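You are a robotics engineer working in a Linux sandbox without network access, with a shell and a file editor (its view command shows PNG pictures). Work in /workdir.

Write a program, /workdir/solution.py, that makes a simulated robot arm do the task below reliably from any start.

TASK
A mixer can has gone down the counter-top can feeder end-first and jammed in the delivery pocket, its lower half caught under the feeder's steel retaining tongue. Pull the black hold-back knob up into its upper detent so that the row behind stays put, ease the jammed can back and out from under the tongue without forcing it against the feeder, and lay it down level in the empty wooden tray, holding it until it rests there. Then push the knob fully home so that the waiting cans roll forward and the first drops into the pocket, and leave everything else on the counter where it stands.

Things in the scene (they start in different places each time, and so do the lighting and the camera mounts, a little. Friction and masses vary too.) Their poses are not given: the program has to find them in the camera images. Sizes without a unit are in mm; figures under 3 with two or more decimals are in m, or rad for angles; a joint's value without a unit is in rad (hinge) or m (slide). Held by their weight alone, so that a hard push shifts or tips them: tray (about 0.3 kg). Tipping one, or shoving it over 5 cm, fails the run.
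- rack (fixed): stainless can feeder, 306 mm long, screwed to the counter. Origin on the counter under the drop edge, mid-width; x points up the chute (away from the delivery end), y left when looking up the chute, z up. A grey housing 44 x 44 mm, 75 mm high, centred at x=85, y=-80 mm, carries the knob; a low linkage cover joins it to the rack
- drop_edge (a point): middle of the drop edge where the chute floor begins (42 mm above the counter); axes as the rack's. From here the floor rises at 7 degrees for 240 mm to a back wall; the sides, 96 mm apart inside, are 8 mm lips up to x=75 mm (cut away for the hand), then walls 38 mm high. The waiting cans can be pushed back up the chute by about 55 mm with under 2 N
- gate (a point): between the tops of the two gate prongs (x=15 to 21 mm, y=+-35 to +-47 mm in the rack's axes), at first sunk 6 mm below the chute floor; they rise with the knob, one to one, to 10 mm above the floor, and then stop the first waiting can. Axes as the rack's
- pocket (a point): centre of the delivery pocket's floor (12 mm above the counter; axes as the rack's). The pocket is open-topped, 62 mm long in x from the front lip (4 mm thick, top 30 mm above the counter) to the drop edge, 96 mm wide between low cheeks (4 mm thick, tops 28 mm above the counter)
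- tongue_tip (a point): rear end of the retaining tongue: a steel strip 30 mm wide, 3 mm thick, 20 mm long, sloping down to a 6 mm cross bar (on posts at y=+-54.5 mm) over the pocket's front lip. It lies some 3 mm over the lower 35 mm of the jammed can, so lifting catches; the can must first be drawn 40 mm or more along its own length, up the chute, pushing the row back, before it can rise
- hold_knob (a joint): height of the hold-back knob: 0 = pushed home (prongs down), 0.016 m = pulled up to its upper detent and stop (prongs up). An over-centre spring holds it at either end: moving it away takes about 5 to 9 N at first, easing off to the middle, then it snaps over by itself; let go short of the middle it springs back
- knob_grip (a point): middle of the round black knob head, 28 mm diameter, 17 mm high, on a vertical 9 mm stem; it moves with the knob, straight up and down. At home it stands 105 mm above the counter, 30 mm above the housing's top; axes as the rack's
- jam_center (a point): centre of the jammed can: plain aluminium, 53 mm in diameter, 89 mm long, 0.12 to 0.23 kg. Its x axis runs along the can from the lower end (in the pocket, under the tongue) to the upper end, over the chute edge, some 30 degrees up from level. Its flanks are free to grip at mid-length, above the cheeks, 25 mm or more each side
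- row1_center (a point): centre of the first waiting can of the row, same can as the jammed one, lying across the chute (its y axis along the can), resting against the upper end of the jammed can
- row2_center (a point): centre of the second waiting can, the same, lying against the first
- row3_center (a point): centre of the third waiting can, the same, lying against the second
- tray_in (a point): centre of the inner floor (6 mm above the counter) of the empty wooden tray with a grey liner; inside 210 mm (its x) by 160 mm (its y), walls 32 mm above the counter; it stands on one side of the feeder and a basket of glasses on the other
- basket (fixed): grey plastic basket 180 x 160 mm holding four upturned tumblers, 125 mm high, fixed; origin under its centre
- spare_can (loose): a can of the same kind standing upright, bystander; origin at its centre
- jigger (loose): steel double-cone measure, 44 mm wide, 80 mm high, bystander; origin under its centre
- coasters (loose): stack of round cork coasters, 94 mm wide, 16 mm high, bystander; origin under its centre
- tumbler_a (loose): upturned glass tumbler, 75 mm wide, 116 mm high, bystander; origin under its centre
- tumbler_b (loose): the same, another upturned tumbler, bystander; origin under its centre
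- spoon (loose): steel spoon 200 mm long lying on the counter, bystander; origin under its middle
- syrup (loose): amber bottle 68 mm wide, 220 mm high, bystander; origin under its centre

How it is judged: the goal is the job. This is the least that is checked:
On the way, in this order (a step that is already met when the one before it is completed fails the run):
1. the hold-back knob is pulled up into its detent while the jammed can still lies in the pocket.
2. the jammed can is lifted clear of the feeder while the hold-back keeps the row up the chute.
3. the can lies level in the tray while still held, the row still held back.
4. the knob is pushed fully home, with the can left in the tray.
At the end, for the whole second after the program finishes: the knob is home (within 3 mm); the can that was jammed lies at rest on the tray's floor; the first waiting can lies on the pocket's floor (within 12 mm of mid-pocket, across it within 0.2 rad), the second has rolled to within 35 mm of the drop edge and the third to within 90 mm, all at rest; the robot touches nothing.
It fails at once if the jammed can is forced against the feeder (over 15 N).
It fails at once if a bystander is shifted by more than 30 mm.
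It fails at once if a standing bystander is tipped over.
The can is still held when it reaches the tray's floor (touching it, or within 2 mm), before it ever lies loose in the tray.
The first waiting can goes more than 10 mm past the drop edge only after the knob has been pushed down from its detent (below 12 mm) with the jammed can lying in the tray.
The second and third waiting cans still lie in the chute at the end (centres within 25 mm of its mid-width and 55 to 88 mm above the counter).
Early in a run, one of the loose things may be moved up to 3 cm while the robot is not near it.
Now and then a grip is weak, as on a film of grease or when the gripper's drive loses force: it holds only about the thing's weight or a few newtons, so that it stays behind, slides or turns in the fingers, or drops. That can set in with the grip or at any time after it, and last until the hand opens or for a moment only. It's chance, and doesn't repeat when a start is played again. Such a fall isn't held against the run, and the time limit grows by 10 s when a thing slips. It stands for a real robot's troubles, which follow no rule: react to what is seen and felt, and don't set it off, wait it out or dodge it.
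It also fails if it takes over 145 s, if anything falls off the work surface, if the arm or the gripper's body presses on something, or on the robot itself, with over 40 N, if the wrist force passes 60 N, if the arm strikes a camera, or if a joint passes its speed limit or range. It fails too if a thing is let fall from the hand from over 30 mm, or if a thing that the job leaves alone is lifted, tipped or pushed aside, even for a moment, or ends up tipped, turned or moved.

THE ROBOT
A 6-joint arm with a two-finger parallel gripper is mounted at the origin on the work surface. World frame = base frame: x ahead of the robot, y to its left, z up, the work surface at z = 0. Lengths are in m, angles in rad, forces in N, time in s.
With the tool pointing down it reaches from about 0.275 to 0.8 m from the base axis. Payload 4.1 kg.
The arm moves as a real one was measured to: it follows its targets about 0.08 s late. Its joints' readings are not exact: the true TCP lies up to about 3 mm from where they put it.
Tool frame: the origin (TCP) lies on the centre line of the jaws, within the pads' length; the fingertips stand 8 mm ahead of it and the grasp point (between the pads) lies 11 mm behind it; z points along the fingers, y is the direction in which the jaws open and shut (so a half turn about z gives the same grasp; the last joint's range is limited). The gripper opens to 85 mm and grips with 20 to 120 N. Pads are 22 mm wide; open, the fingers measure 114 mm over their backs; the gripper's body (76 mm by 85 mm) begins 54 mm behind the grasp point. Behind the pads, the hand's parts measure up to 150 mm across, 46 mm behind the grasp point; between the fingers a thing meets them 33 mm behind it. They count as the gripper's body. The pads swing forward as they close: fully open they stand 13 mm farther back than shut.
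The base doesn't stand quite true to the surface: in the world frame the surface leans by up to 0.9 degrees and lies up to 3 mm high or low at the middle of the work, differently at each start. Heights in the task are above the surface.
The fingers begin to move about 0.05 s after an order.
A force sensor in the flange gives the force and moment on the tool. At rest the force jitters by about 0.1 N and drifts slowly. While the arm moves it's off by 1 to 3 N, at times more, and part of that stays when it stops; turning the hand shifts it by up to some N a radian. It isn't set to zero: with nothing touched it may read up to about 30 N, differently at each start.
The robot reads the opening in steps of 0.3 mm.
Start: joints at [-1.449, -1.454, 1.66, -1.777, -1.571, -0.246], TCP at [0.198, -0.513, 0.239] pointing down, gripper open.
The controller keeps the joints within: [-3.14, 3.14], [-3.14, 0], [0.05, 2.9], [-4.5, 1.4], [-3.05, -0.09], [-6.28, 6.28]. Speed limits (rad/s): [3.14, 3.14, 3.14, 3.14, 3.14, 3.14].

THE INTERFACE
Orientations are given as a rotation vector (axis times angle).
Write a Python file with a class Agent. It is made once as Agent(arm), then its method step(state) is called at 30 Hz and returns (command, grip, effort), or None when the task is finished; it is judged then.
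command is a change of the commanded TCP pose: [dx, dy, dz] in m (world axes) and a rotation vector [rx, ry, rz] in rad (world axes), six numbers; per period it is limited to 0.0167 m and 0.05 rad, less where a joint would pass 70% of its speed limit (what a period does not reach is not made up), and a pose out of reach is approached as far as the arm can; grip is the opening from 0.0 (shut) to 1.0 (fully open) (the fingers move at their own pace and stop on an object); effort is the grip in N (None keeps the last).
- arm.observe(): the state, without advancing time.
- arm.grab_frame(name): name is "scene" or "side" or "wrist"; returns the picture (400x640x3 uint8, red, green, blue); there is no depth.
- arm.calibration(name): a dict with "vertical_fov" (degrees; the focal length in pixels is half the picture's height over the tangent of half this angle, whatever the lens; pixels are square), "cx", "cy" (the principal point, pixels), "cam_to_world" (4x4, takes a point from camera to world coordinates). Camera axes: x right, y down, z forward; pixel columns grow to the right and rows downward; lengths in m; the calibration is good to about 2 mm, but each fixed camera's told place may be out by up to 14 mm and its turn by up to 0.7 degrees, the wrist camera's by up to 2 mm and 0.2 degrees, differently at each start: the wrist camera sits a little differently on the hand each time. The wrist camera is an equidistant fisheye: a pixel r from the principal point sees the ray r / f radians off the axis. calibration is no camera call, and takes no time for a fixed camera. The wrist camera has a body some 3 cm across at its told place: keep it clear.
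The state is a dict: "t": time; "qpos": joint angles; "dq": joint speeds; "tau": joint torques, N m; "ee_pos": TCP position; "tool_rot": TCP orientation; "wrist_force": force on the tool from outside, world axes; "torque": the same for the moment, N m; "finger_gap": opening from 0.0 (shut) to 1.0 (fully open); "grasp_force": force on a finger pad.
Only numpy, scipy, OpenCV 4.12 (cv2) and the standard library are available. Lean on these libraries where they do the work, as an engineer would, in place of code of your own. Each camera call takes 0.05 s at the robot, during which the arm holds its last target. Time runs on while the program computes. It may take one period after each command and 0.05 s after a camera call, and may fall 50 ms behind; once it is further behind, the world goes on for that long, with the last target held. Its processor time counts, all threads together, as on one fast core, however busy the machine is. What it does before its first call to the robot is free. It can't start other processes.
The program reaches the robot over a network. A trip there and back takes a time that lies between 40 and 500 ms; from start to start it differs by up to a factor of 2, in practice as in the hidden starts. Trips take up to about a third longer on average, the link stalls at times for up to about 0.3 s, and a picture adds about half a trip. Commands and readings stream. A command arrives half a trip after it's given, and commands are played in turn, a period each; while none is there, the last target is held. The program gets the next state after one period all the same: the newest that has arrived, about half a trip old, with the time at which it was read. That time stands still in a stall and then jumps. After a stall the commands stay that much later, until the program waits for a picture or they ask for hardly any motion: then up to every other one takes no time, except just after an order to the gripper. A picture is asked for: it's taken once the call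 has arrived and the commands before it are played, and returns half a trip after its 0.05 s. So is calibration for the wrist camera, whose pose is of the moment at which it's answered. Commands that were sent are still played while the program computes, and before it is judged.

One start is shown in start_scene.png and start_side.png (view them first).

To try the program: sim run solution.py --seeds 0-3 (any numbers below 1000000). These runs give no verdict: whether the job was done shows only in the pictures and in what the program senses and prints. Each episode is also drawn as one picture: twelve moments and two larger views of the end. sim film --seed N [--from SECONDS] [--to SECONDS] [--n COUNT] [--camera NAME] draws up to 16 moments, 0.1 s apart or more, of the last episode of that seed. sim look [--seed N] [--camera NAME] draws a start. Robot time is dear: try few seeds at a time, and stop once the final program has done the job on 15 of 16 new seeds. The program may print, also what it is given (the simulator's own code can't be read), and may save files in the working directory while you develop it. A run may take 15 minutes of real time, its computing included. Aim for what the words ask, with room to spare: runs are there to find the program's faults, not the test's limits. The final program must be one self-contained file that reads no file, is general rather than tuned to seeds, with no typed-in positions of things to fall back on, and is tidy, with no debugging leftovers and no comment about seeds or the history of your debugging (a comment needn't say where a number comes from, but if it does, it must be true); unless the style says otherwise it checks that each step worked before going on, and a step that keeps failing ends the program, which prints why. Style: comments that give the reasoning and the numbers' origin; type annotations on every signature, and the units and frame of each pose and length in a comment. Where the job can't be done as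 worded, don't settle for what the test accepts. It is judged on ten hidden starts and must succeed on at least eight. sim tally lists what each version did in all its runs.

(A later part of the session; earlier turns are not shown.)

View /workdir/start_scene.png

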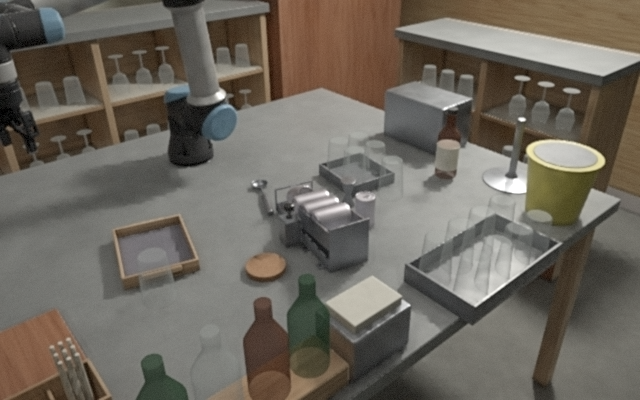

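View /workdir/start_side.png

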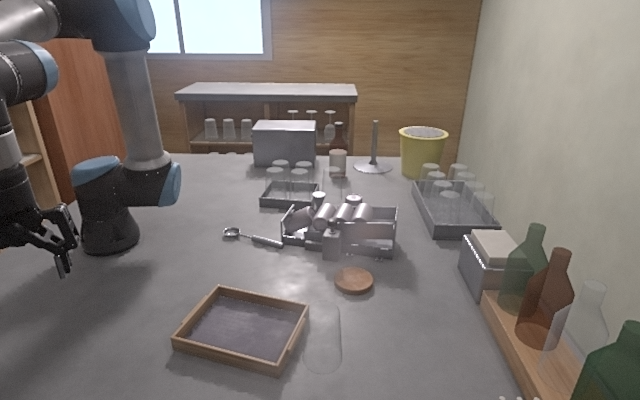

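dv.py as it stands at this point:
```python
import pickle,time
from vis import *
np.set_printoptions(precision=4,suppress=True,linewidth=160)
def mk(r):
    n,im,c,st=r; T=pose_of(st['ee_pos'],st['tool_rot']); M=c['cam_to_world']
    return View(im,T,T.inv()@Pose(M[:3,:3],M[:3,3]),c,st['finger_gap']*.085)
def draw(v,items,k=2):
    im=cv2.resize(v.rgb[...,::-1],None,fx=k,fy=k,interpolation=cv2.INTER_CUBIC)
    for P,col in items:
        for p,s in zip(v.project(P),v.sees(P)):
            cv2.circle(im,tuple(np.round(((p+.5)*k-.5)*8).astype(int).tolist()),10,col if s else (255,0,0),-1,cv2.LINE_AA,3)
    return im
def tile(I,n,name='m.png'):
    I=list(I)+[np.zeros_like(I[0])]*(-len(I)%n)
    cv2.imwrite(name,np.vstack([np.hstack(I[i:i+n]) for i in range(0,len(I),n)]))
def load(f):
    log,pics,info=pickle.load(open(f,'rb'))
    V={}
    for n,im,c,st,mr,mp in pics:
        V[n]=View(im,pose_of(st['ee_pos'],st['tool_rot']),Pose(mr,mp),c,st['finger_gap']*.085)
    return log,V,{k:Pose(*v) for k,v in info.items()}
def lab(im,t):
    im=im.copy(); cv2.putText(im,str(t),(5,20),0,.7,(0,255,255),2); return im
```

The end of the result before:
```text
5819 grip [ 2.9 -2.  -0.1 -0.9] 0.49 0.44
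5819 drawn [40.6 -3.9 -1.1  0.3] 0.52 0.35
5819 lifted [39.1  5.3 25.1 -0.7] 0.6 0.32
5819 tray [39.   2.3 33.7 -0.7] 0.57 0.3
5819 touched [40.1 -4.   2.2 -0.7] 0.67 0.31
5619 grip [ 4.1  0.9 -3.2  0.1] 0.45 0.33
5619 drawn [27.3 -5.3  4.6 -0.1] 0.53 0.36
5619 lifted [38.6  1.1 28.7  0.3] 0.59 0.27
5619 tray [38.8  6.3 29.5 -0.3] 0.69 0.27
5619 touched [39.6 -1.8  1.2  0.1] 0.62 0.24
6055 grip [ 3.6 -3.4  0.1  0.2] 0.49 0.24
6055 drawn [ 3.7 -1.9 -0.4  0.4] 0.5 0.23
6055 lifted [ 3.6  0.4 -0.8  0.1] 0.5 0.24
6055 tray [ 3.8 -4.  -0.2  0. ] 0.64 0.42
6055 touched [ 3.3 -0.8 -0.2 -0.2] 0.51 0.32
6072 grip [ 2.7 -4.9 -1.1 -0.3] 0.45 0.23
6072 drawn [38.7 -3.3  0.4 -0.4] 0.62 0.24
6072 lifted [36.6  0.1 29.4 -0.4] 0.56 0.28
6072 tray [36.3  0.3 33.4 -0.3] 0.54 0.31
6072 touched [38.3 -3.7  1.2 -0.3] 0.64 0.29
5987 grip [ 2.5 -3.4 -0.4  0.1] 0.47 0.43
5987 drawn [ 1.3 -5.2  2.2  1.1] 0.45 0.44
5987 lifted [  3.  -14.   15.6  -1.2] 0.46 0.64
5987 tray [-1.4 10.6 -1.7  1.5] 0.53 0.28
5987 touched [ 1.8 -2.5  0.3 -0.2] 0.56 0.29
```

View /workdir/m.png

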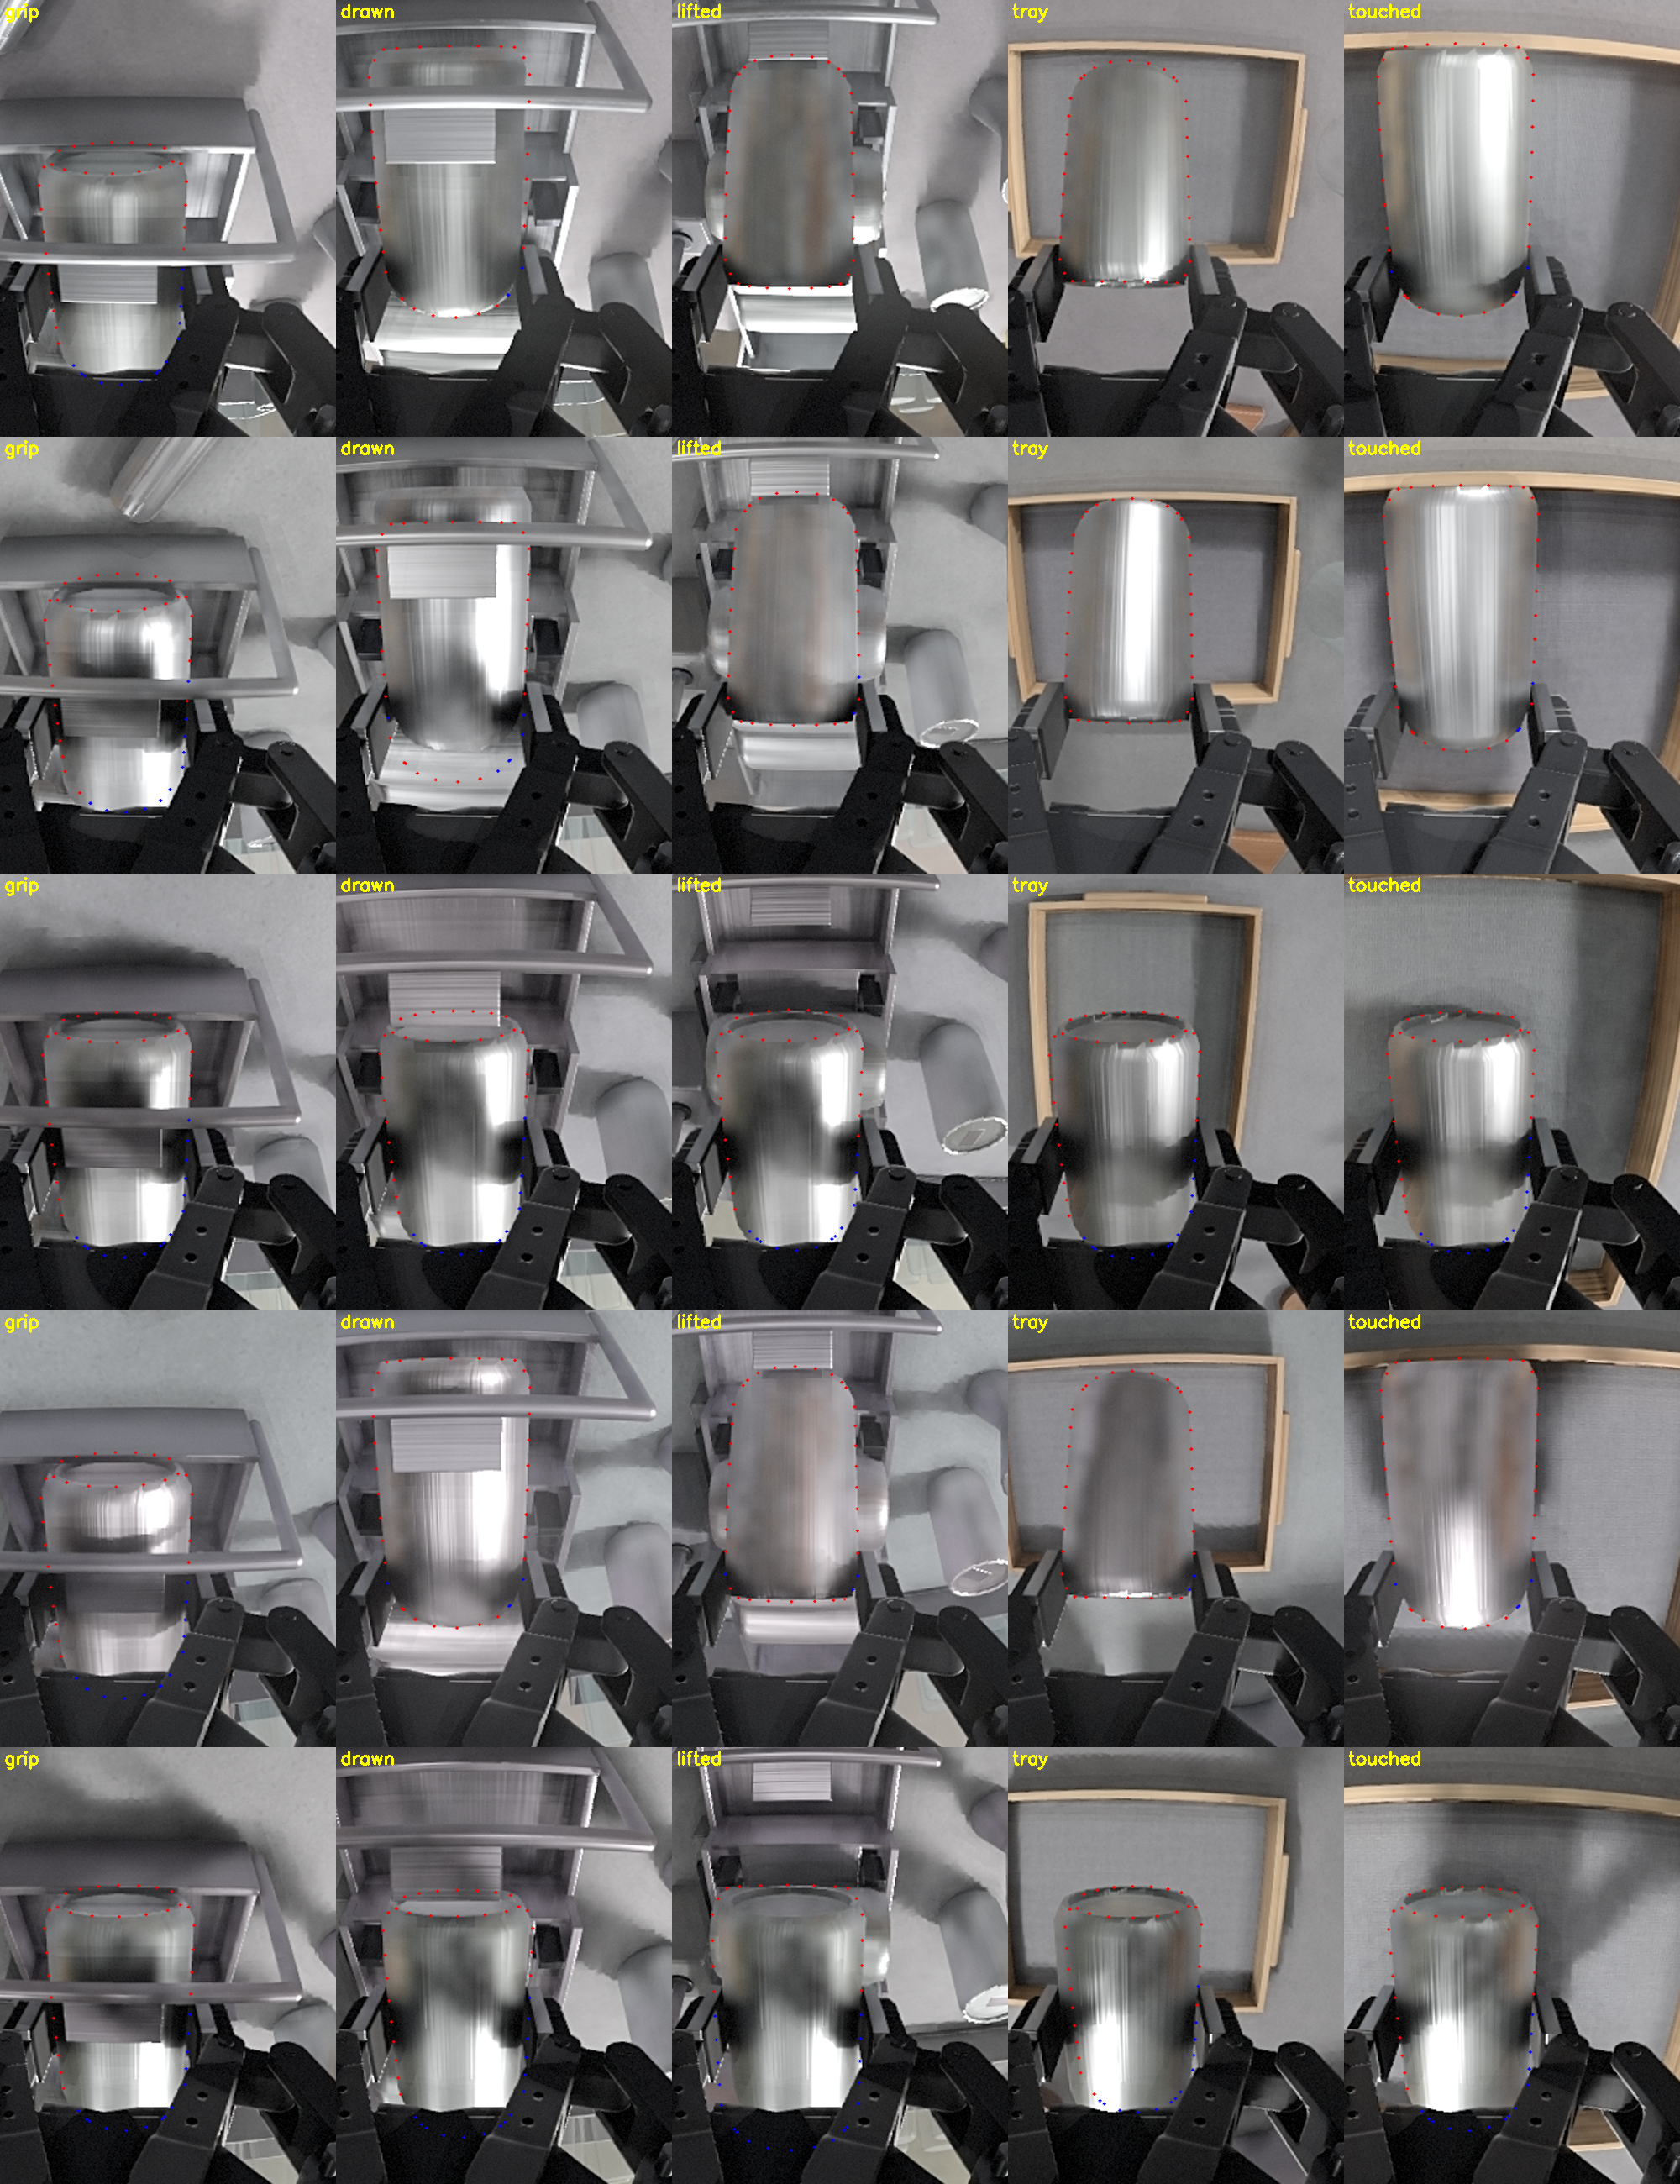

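```bash
cd /workdir; cat > t3.py <<'E'
from dv import *
T=[]
for f in (5819,5619,6055,6072,5987):
  log,V,I=load('d/nom_%d.pk'%f)
  rack=I['rack']; told=V['survey'].mount
  for names in (['survey','r1','r2'],['r1','r2'],['survey','r1','r2','pre'],['survey','r1','r2','k0','pre','pre2']):
    q,m,a=fit_lines([V[n].remounted(told) for n in names],'grey',RACK_LINES,rack,rack_hides,True)
    print(f,len(names),(rack.inv()(q(KNOB))-KNOB)*1e3,(rack.inv()(q(JAM_CENTRE))-JAM_CENTRE)*1e3,(m.pos-told.pos)*1e3,round(a,2))
  for n in ('k0','k1','k2','pre','end','r2'):
    h=np.arange(-6,24,1)*MM; off=grid([-.001,0,.001],[-.001,0,.001],h)
    e=drum_evidence([V[n]],KNOB_HEAD,rack(KNOB+off),np.tile(rack.rot[:,2],(len(off),1))).reshape(9,-1).max(0)
    print('  knob',n,h[e.argmax()]*1e3,e.max().round(2),e[4:9].max().round(2),e[20:25].max().round(2))
  for names in (['r1','r2'],['pre'],['pre2'],['end']):
    vs=[V[n].remounted(V['pre'].mount) for n in names]
    for v in vs: v.ignore(rack(FRONT_WORK),.003)
    def sc(p,co):
        a=np.stack([np.cos(p[:,3])*np.cos(p[:,4]),np.cos(p[:,3])*np.sin(p[:,4]),np.sin(p[:,3])],1)
        return drum_evidence(vs,CAN,rack(p[:,:3]),a@rack.rot.T,co)
    p,s=best_fit(sc,grid([JAM_CENTRE[0]],np.arange(-.012,.013,.002),[JAM_CENTRE[2]],[JAM_PITCH],np.arange(-.1,.11,.05)),np.array([.001,.002,.001,.01,.05]),4)
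    print('  jam',names,(p[:3]-JAM_CENTRE)*1e3,np.degrees(p[3:]),round(s,2))
  if f in(6072,5619): T+=[draw(V[n].remounted(V['pre'].mount),[(rack(RACK_LINES.mid),(0,0,255))],1.5) for n in('r1','r2')]
  if f==6072:
    for i,(tag,st,p,r) in enumerate(log):
      if tag in('push','seat') and i%5==0: print(tag,(rack.inv()(st['ee_pos'])*1e3).round(1),(st['wrist_force']).round(1))
tile(T,2)
E
python3 t3.py
```

View /workdir/m.png

```text
5819 3 [0.2201 0.0394 0.0061] [ 0.1045 -0.0287  0.1618] [ 0.0498 -0.2465  0.1006] 0.88
5819 2 [0.1672 0.1543 0.1838] [0.1481 0.1196 0.1704] [0.104  0.3238 0.1025] 0.92
5819 4 [ 0.5609  0.0807 -0.7214] [ 0.1453 -0.1135 -0.0721] [ 0.4067 -0.3194  0.6193] 0.85
5819 6 [ 0.6963  0.1486 -0.8416] [ 0.2006 -0.0543 -0.0169] [ 0.7945 -0.3988  0.96  ] 0.85
  knob k0 2.0 0.49 0.49 0.31
  knob k1 12.0 0.55 0.36 0.55
  knob k2 5.0 0.57 0.53 0.48
  knob pre 16.0 0.79 0.08 0.79
  knob end 3.0 0.6 0.59 0.43
  knob r2 9.000000000000002 0.63 0.58 0.57
  jam ['r1', 'r2'] [-0.3517 -0.4884  2.1552] [30.2569  0.2622] 0.49
  jam ['pre'] [-0.9556 -0.553   1.6919] [30.5133 -0.3892] 0.59
  jam ['pre2'] [-0.0541 -1.116   0.5734] [30.6185 -2.4094] 0.49
  jam ['end'] [ -1.1853 -19.4845   0.1295] [30.5953 10.6211] 0.16
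5619 3 [-0.0414 -0.0161  0.1034] [-0.017  -0.0263  0.0294] [ 0.8971 -0.7485  0.0252] 0.79
5619 2 [ 0.1249 -0.1053 -0.0344] [ 0.166  -0.1657 -0.2309] [ 0.1717 -0.6778  0.0107] 0.79
5619 4 [ 0.3759  0.0169 -1.83  ] [-0.0562 -0.2915 -1.3344] [ 0.8181 -0.4741  1.3306] 0.7
5619 6 [ 0.1155 -0.1837 -1.863 ] [-0.2211 -0.4179 -1.4678] [ 1.1361 -0.464   1.4628] 0.67
  knob k0 -4.0 0.56 0.53 0.33
  knob k1 14.0 0.52 0.29 0.52
  knob k2 -4.0 0.39 0.37 0.35
  knob pre 16.0 0.55 -0.04 0.55
  knob end -6.0 0.62 0.61 0.39
  knob r2 -5.0 0.64 0.54 0.49
  jam ['r1', 'r2'] [-0.2242 -2.062  -0.0746] [29.9855 -0.5152] 0.55
  jam ['pre'] [-0.2336 -3.1639  0.2334] [30.4045 -1.319 ] 0.67
  jam ['pre2'] [-0.0023 -3.1755 -0.0384] [31.028  -0.8332] 0.59
  jam ['end'] [ 0.4601 17.5596 -0.0071] [29.4558 17.0554] 0.11
6055 3 [ 0.207   0.1464 -0.2137] [ 0.1214  0.1218 -0.0552] [-0.7145 -0.9566  0.0434] 0.79
6055 2 [0.4433 0.2331 0.0404] [0.314 0.134 0.176] [-1.1158 -0.3642  0.0564] 0.72
6055 4 [ 0.6153  0.3569 -2.4663] [ 0.2024  0.1837 -1.788 ] [-1.2191 -0.8166  1.6838] 0.71
6055 6 [-0.1282  0.0792 -2.1038] [-0.3315 -0.134  -1.9862] [-0.8085 -0.877   2.1352] 0.68
  knob k0 -3.0 0.53 0.53 0.34
  knob k1 13.000000000000002 0.48 0.31 0.45
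  knob k2 5.0 0.49 0.48 0.29
  knob pre 15.0 0.61 -0.01 0.61
  knob end 2.0 0.56 0.56 0.38
  knob r2 -5.0 0.64 0.61 0.52
  jam ['r1', 'r2'] [-1.0397  1.1185 -0.1265] [29.7893  0.312 ] 0.56
  jam ['pre'] [-0.9708  0.6789 -0.2999] [30.9583 -0.4895] 0.7
  jam ['pre2'] [-1.5487  0.4395 -0.2772] [31.2201 -0.1675] 0.63
  jam ['end'] [ -1.7171 -18.9009   0.0366] [29.0322 -3.0105] 0.17
6072 3 [ 0.0482 -0.0073 -0.1155] [ 0.0594  0.0669 -0.0173] [-0.367  -0.8535  0.1549] 0.64
6072 2 [-0.0322  0.0458  0.0939] [0.0862 0.186  0.0532] [-0.5894 -0.2691  0.1605] 0.63
6072 4 [ 0.1719 -0.1539 -0.1071] [-0.0452 -0.213   0.302 ] [-0.1513 -0.8542  0.5142] 0.59
6072 6 [0.0037 0.1011 0.1805] [-0.2535 -0.1414  0.3753] [-0.453  -1.0061  1.1448] 0.6
  knob k0 0.0 0.52 0.52 0.32
  knob k1 21.0 0.33 0.26 0.33
  knob k2 6.0 0.52 0.5 0.41
  knob pre 19.0 0.62 -0.14 0.57
  knob end -3.0 0.61 0.61 0.47
  knob r2 -6.0 0.59 0.56 0.57
  jam ['r1', 'r2'] [-0.4481  0.6145 -1.0793] [30.0218  0.1328] 0.58
  jam ['pre'] [ 0.3369 -0.8122  0.5922] [30.3352 -1.6192] 0.74
  jam ['pre2'] [ 0.419   0.3001 -0.781 ] [29.9353  0.7223] 0.67
  jam ['end'] [ -0.8299 -19.4237   0.0272] [30.414  11.4759] 0.14
push [ 85.  -80.  143.5] [-11.    0.6  -2.9]
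push [ 85.  -80.  143.5] [-11.2   1.   -2.8]
push [ 85.  -80.  143.3] [-11.2   1.1  -2.4]
push [ 85.  -80.  142.2] [-11.4   1.   -3. ]
push [ 85.1 -80.  139.2] [-13.    1.1   1.4]
push [ 85.1 -80.  138.5] [-13.6   1.3   1.8]
push [ 85.  -80.  137.3] [-14.    1.3   1.4]
push [ 85.  -80.  136.3] [-13.4   0.8   0.8]
push [ 85.  -80.1 134. ] [-11.9   0.3  -1. ]
push [ 85.  -80.  132.9] [-11.    0.6  -2.9]
push [ 85.  -80.  132.3] [-11.1   0.9  -3. ]
push [ 85.  -80.  129.1] [-11.    0.7  -3.1]
push [ 85.  -80.  128.1] [-11.    0.6  -2.6]
seat [ 85.  -80.  127.5] [-11.4   0.4  -2.7]
seat [ 85.  -80.  124.5] [-11.3   0.7  -2.6]
seat [ 85.  -80.  124.5] [-11.4   0.8  -2.6]
seat [ 85.  -80.  124.4] [-11.1   0.8  -2. ]
seat [ 85.  -80.  123.8] [-11.2   0.6  -1.9]
seat [ 85.1 -80.  123.6] [-13.7   1.3   4.1]
seat [ 85.1 -80.  123.5] [-14.5   1.2   5.1]
5987 3 [0.055  0.0817 0.0433] [0.0018 0.0498 0.114 ] [-1.7163 -1.6365 -0.0101] 0.84
5987 2 [0.4348 0.3369 0.3826] [0.2892 0.205  0.5014] [-2.0249 -0.7074  0.0106] 0.84
5987 4 [ 0.5092  0.0467 -1.1447] [ 0.1538  0.1048 -0.2093] [-1.8205 -1.5966  0.8304] 0.8
5987 6 [ 0.6091 -0.0595 -1.5662] [ 0.113   0.0229 -0.2524] [-1.787  -1.5601  1.0086] 0.78
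  knob k0 -6.0 0.56 0.55 0.27
  knob k1 9.000000000000002 0.46 0.23 0.44
  knob k2 -2.0 0.6 0.6 0.26
  knob pre 17.0 0.59 -0.05 0.59
  knob end 4.0 0.65 0.63 0.44
  knob r2 4.0 0.53 0.47 0.41
  jam ['r1', 'r2'] [0.0526 0.8864 1.4025] [30.163  -1.1334] 0.6
  jam ['pre'] [0.3555 0.1385 1.0081] [30.5354 -1.3223] 0.68
  jam ['pre2'] [-1.7636  0.1429  1.4432] [31.2794 -2.4303] 0.65
  jam ['end'] [  0.621  -18.3251  -1.0288] [27.7558  0.6842] 0.17
```

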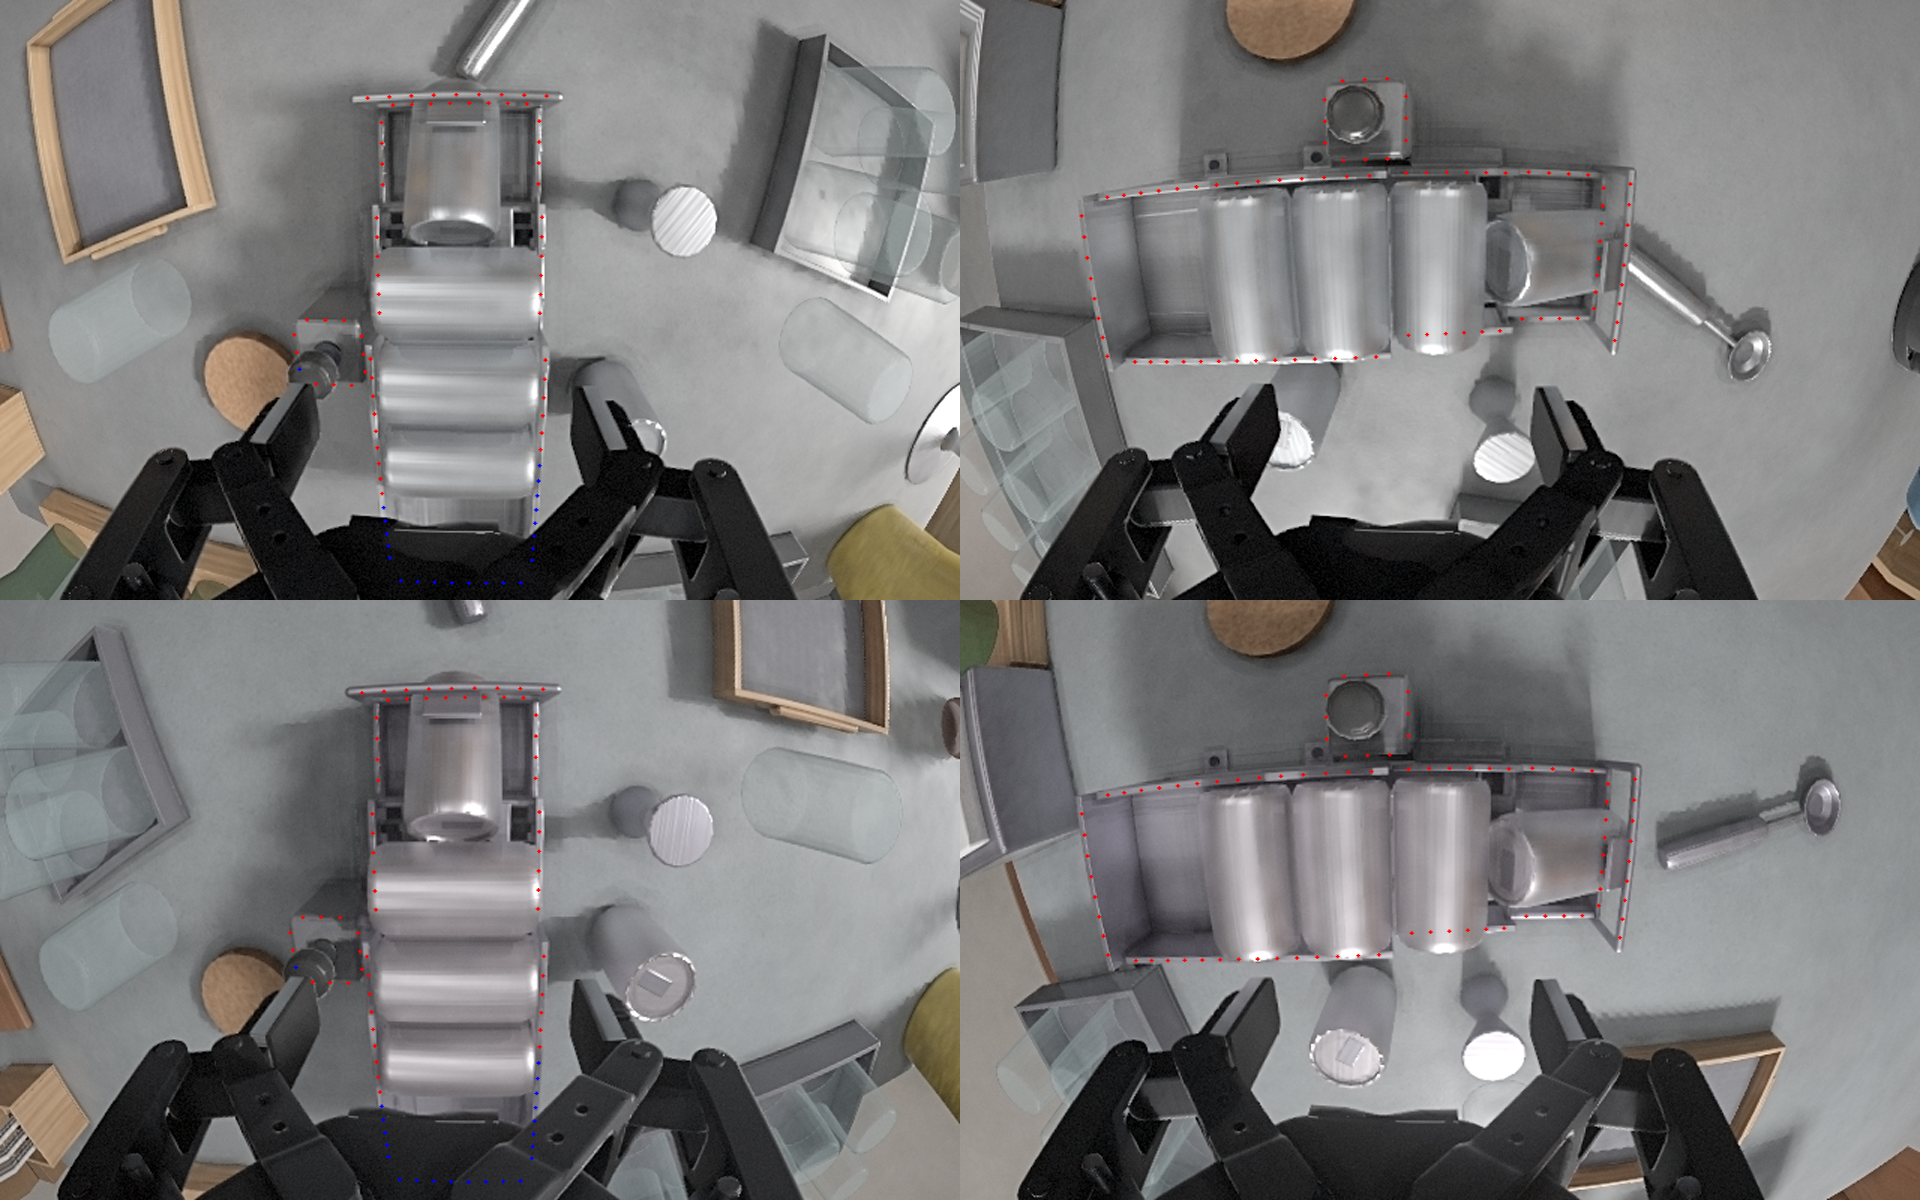

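```bash
cd /workdir; cat > solution.py <<'E'
"""Clear the jammed can from the can feeder, lay it in the tray and let the row run again.

All locating is done with the wrist camera: the fixed cameras may be 14 mm out, while the
tongue leaves the can 3 mm. Models of the feeder, tray, knob and can are fitted to picture edges.
The link to the robot can take most of a second, so near contact the target is let run only a
few mm ahead of the last reported position; that bounds the force whatever the delay.

Units are m, rad, N and s unless a comment says otherwise. Frames:
  world   the robot's base frame, z up
  rack    origin on the counter under the drop edge, x up the chute, y left, z up
  tray    origin on the counter under the tray's middle, x along its length, z up
  tool    origin at the TCP, z along the fingers, y along the jaws; the camera is on its +x side
  camera  x right, y down, z forward; pixels are (column, row)
"""
from __future__ import annotations

from copy import copy
from dataclasses import dataclass
from typing import Any, Callable, Generator, Optional

import cv2
import numpy as np
from scipy.optimize import least_squares
from scipy.spatial.transform import Rotation

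Array = np.ndarray
Steps = Generator[None, None, Any]  # yields once per control period
Segment = tuple[tuple[float, float, float], tuple[float, float, float], float]

MM = 1e-3
RATE = 30.0  # control periods per second
ORIGIN = np.zeros(3)
ALONG, ACROSS, UP = np.eye(3)

# Feeder (m, rad, rack frame), from the task text unless said otherwise.
CAN_RADIUS, CAN_HALF = 26.5 * MM, 44.5 * MM
DROP_EDGE, POCKET_FLOOR, CHUTE_SLOPE = 42 * MM, 12 * MM, np.radians(7.0)
KNOB = np.array([85.0, -80.0, 105.0]) * MM  # middle of the head when home
KNOB_HALF, KNOB_TRAVEL = 8.5 * MM, 16 * MM
TONGUE_TIP = np.array([-47.7, 0.0, 80.0]) * MM  # triangulated from wrist pictures
CROSS_BAR = np.array([-64.0, 0.0, 74.0]) * MM  # likewise
# The one pose in which a can touches the pocket's floor, the front lip and the drop edge.
JAM_CENTRE, JAM_PITCH = np.array([-26.3, 0.0, 57.2]) * MM, np.radians(30.2)
# x of the first waiting can where it touches the jammed can's end, and the raised prongs.
ROW_JAMMED, ROW_HELD = 46 * MM, 41 * MM

# Tray (m, tray frame); the wall's thickness is read from wrist pictures.
TRAY_HALF = np.array([105.0, 80.0]) * MM
TRAY_WALL, TRAY_RIM, TRAY_FLOOR = 8 * MM, 32 * MM, 6 * MM

# Hand (m, tool frame).
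FULL_GAP = 85 * MM
FINGER_BACK = 57 * MM  # from the centre line to the back of an open finger
GRIP_DEPTH = 3 * MM  # the can's axis is held this far behind the TCP: pads on it, palm clear of the tongue
MAX_LEAN = np.radians(45.0)  # more would bring the gripper's body down to the tray's rim
GRIP_FORCE = 35.0  # N; several times the 9 N of the knob's spring and the 5 N felt in drawing the can

# Heights above the counter (m).
CARRY_CLEARANCE = 130 * MM  # of the can's lowest point; the tumblers are 116 mm high, the basket 125 mm
TRAVEL_HEIGHT = 190 * MM  # of the TCP with an empty hand

FEEDER_FORCE = 9.0  # N at the wrist that stops a move of the can in the feeder, where 15 N fails
CAN_SEEN = 0.33  # outline evidence; a can in view scores 0.45 or more, its empty place under 0.2


class Failure(Exception):
    """The job cannot go on."""


class Slipped(Exception):
    """The can is out of the hand, or had to be let go, and must be found again."""


# ---------------------------------------------------------------------------- geometry

def unit(v: Array) -> Array:
    """Vectors (last axis) scaled to length one."""
    return v / (np.linalg.norm(v, axis=-1, keepdims=True) + 1e-12)


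def grid(*ranges: Any) -> Array:
    """Every combination of the given values, one per row."""
    return np.stack(np.meshgrid(*ranges, indexing="ij"), -1).reshape(-1, len(ranges)).astype(float)


def direction(pitch: Any, yaw: Any) -> Array:
    """Unit vectors turned from x by yaw about z and raised towards z by pitch (rad)."""
    return np.stack([np.cos(pitch) * np.cos(yaw), np.cos(pitch) * np.sin(yaw), np.sin(pitch)], -1)


@dataclass(frozen=True)
class Pose:
    """Rigid transform from a child frame to its parent: rotation matrix and position (m)."""
    rot: Array
    pos: Array

    def __call__(self, points: Array) -> Array:
        return points @ self.rot.T + self.pos

    def __matmul__(self, other: Pose) -> Pose:
        return Pose(self.rot @ other.rot, self(other.pos))

    def inv(self) -> Pose:
        return Pose(self.rot.T, -self.rot.T @ self.pos)

    def shifted(self, offset: Array) -> Pose:
        """Moved by an offset (m) in the parent frame."""
        return Pose(self.rot, self.pos + offset)

    @property
    def yaw(self) -> float:
        """Heading of the x axis (rad) in 0..2 pi, so that a turn never winds up the last joint."""
        return float(np.arctan2(self.rot[1, 0], self.rot[0, 0]) % (2 * np.pi))


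def pose_of(pos: Array, rotvec: Array) -> Pose:
    """Pose from a position (m) and a rotation vector (rad)."""
    return Pose(Rotation.from_rotvec(np.array(rotvec, float)).as_matrix(), np.array(pos, float))


def hand_pose(pos: Array, yaw: float, lean: float = 0.0) -> Pose:
    """Tool pointing down at pos (m), its camera side heading yaw and dipped by lean (rad)."""
    return Pose(Rotation.from_euler("ZYX", [yaw, lean, np.pi]).as_matrix(), np.array(pos, float))


@dataclass(frozen=True)
class Can:
    """Centre (m) and unit axis of a can; the frame is stated where one is used."""
    centre: Array
    axis: Array

    def moved(self, pose: Pose) -> Can:
        """The same can in the pose's parent frame."""
        return Can(pose(self.centre), pose.rot @ self.axis)

    def contains(self, points: Array, margin: float) -> Array:
        """Which points (m) lie in the can grown by margin (m)."""
        offset = points - self.centre
        along = offset @ self.axis
        radial = np.sum(offset**2, -1) - along**2
        return (np.abs(along) < CAN_HALF + margin) & (radial < (CAN_RADIUS + margin) ** 2)

    @property
    def pitch(self) -> float:
        """Slope of the axis (rad) out of the frame's xy plane."""
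        return float(np.arcsin(np.clip(self.axis[2], -1, 1)))

    @property
    def bottom(self) -> float:
        """z (m) of the lowest point."""
        return float(self.centre[2] - CAN_HALF * abs(self.axis[2]) - CAN_RADIUS * np.cos(self.pitch))


JAM = Can(JAM_CENTRE, direction(JAM_PITCH, 0.0))  # rack frame


def row(first: float) -> list[Can]:
    """The three waiting cans (rack frame) with the first at x = first (m)."""
    xs = first + 2 * CAN_RADIUS * np.cos(CHUTE_SLOPE) * np.arange(3)
    zs = DROP_EDGE + xs * np.tan(CHUTE_SLOPE) + CAN_RADIUS / np.cos(CHUTE_SLOPE)
    return [Can(np.array([x, 0.0, z]), ACROSS) for x, z in zip(xs, zs)]


def draw_needed(can: Can) -> float:
    """How far (m) a can (rack frame, axis upwards) must go along its axis before it can rise."""
    offset = TONGUE_TIP - can.centre
    along = offset @ can.axis
    if (offset - along * can.axis)[2] < 0:  # it lies on top of the tongue
        return 0.0
    # 7 mm to spare makes 44 mm from the jam: over the 40 mm needed, within the row's 55 mm of play.
    return max(0.0, along + CAN_HALF + 7 * MM)


# ---------------------------------------------------------------------------- pictures

def sample(image: Array, pixels: Array) -> Array:
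    """The image interpolated at pixels, an array (..., n, 2)."""
    flat = pixels.reshape(-1, pixels.shape[-2], 2).astype(np.float32)
    values = cv2.remap(image, flat, None, cv2.INTER_LINEAR, borderMode=cv2.BORDER_REPLICATE)
    return values.reshape(pixels.shape[:-1] + image.shape[2:])


def edge_field(image: Array, floor: float) -> Array:
    """(cos, sin) of twice the gradient's angle, faded out below floor (grey levels per pixel).

    Doubling the angle ignores which side is brighter and the saturation ignores contrast:
    on polished metal both change with the lighting.
    """
    gx = cv2.Sobel(image, cv2.CV_32F, 1, 0, scale=1 / 8)
    gy = cv2.Sobel(image, cv2.CV_32F, 0, 1, scale=1 / 8)
    xx, yy, xy = (np.atleast_3d(a * b).sum(2) for a, b in ((gx, gx), (gy, gy), (gx, gy)))
    return np.dstack([xx - yy, 2 * xy]) / (xx + yy + floor**2)[..., None]


class View:
    """A wrist picture, with the tool's pose (world), the camera's (tool frame) and the gap (m)."""

    def __init__(self, rgb: Array, tool: Pose, mount: Pose, lens: dict[str, Any], gap: float) -> None:
        self.rgb, self.tool, self.mount, self.gap = rgb, tool, mount, gap
        self.focal = rgb.shape[0] / 2 / np.tan(np.radians(lens["vertical_fov"]) / 2)
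        self.centre = np.array([lens["cx"], lens["cy"]])
        # Lightness on a scale of 255, and colour weighted up as the can differs only by a tint.
        lab = cv2.cvtColor(rgb.astype(np.float32) / 255, cv2.COLOR_RGB2Lab) * np.float32([2.55, 4, 4])
        self.grey = cv2.GaussianBlur(lab[..., 0], (0, 0), 0.7)
        self.yellow = cv2.GaussianBlur(lab[..., 2], (0, 0), 0.7)  # wood against the grey counter
        self.red = cv2.GaussianBlur(rgb[..., 0].astype(np.float32), (0, 0), 0.7)  # the tray's lit rim
        self.sharp_edges = edge_field(cv2.GaussianBlur(lab, (0, 0), 0.9), 2.5)
        self.broad_edges = cv2.GaussianBlur(self.sharp_edges, (0, 0), 2.5)
        self.usable = np.ones_like(self.grey)

    @property
    def eye(self) -> Array:
        """The camera's position (m, world)."""
        return self.tool(self.mount.pos)

    def remounted(self, mount: Pose) -> View:
        """The same picture with another estimate of the camera's pose in the tool frame."""
        other = copy(self)
        other.mount = mount
        return other

    def project(self, points: Array) -> Array:
        """Pixels of points (m, world) through the equidistant fisheye."""
        q = (self.tool @ self.mount).inv()(points)
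        r = np.hypot(q[..., 0], q[..., 1]) + 1e-9
        return self.centre + q[..., :2] * (self.focal * np.arctan2(r, q[..., 2]) / r)[..., None]

    def sees(self, points: Array) -> Array:
        """Which points (m, world) are in the picture and not behind the hand."""
        pixels = self.project(points)
        seen = np.all((pixels > 4) & (pixels < np.array(self.grey.shape[::-1]) - 5), axis=-1)
        # Cut each sight line with the fingers' two side faces, and test it there against the
        # hand's outline (m, tool frame), drawn a little large and checked on wrist pictures.
        p, eye, half = self.tool.inv()(points), self.mount.pos, self.gap / 2
        tip = 0.012 - 0.013 * (self.gap / FULL_GAP) ** 2
        for face in (0.013, -0.013):
            share = (face - eye[0]) / np.minimum(p[..., 0] - eye[0], -1e-9)
            y = np.abs(eye[1] + share * (p[..., 1] - eye[1]))
            z = eye[2] + share * (p[..., 2] - eye[2])
            hidden = (z < tip) & (y > half + 0.0005) & (y < half + 0.016)
            if face > 0:
                links = (z < tip - 0.028) & (y > np.interp(z, [-0.07, tip - 0.032], [0.010, half - 0.004]))
                hidden |= (links | (z < -0.066)) & (y < 0.09)
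            seen &= ~(hidden & (share < 1))
        return seen

    def ignore(self, points: Array, radius: float) -> None:
        """Keep balls of this radius (m) about the points (m, world) out of the outline fits."""
        sizes = self.focal * radius / np.linalg.norm(points - self.eye, axis=1)
        for (column, line), size in zip(np.round(self.project(points)), sizes):
            cv2.circle(self.usable, (int(column), int(line)), int(size + 2.5), 0.0, -1)


# ---------------------------------------------------------------------------- feeder and tray

@dataclass(frozen=True)
class Lines:
    """Short pieces of a thing's top edges (m, its own frame): middle, extent and half width.

    A width marks a strip that is brighter than both its sides, like the top of a wall;
    no width marks a plain edge.
    """
    mid: Array
    extent: Array
    half_width: Array


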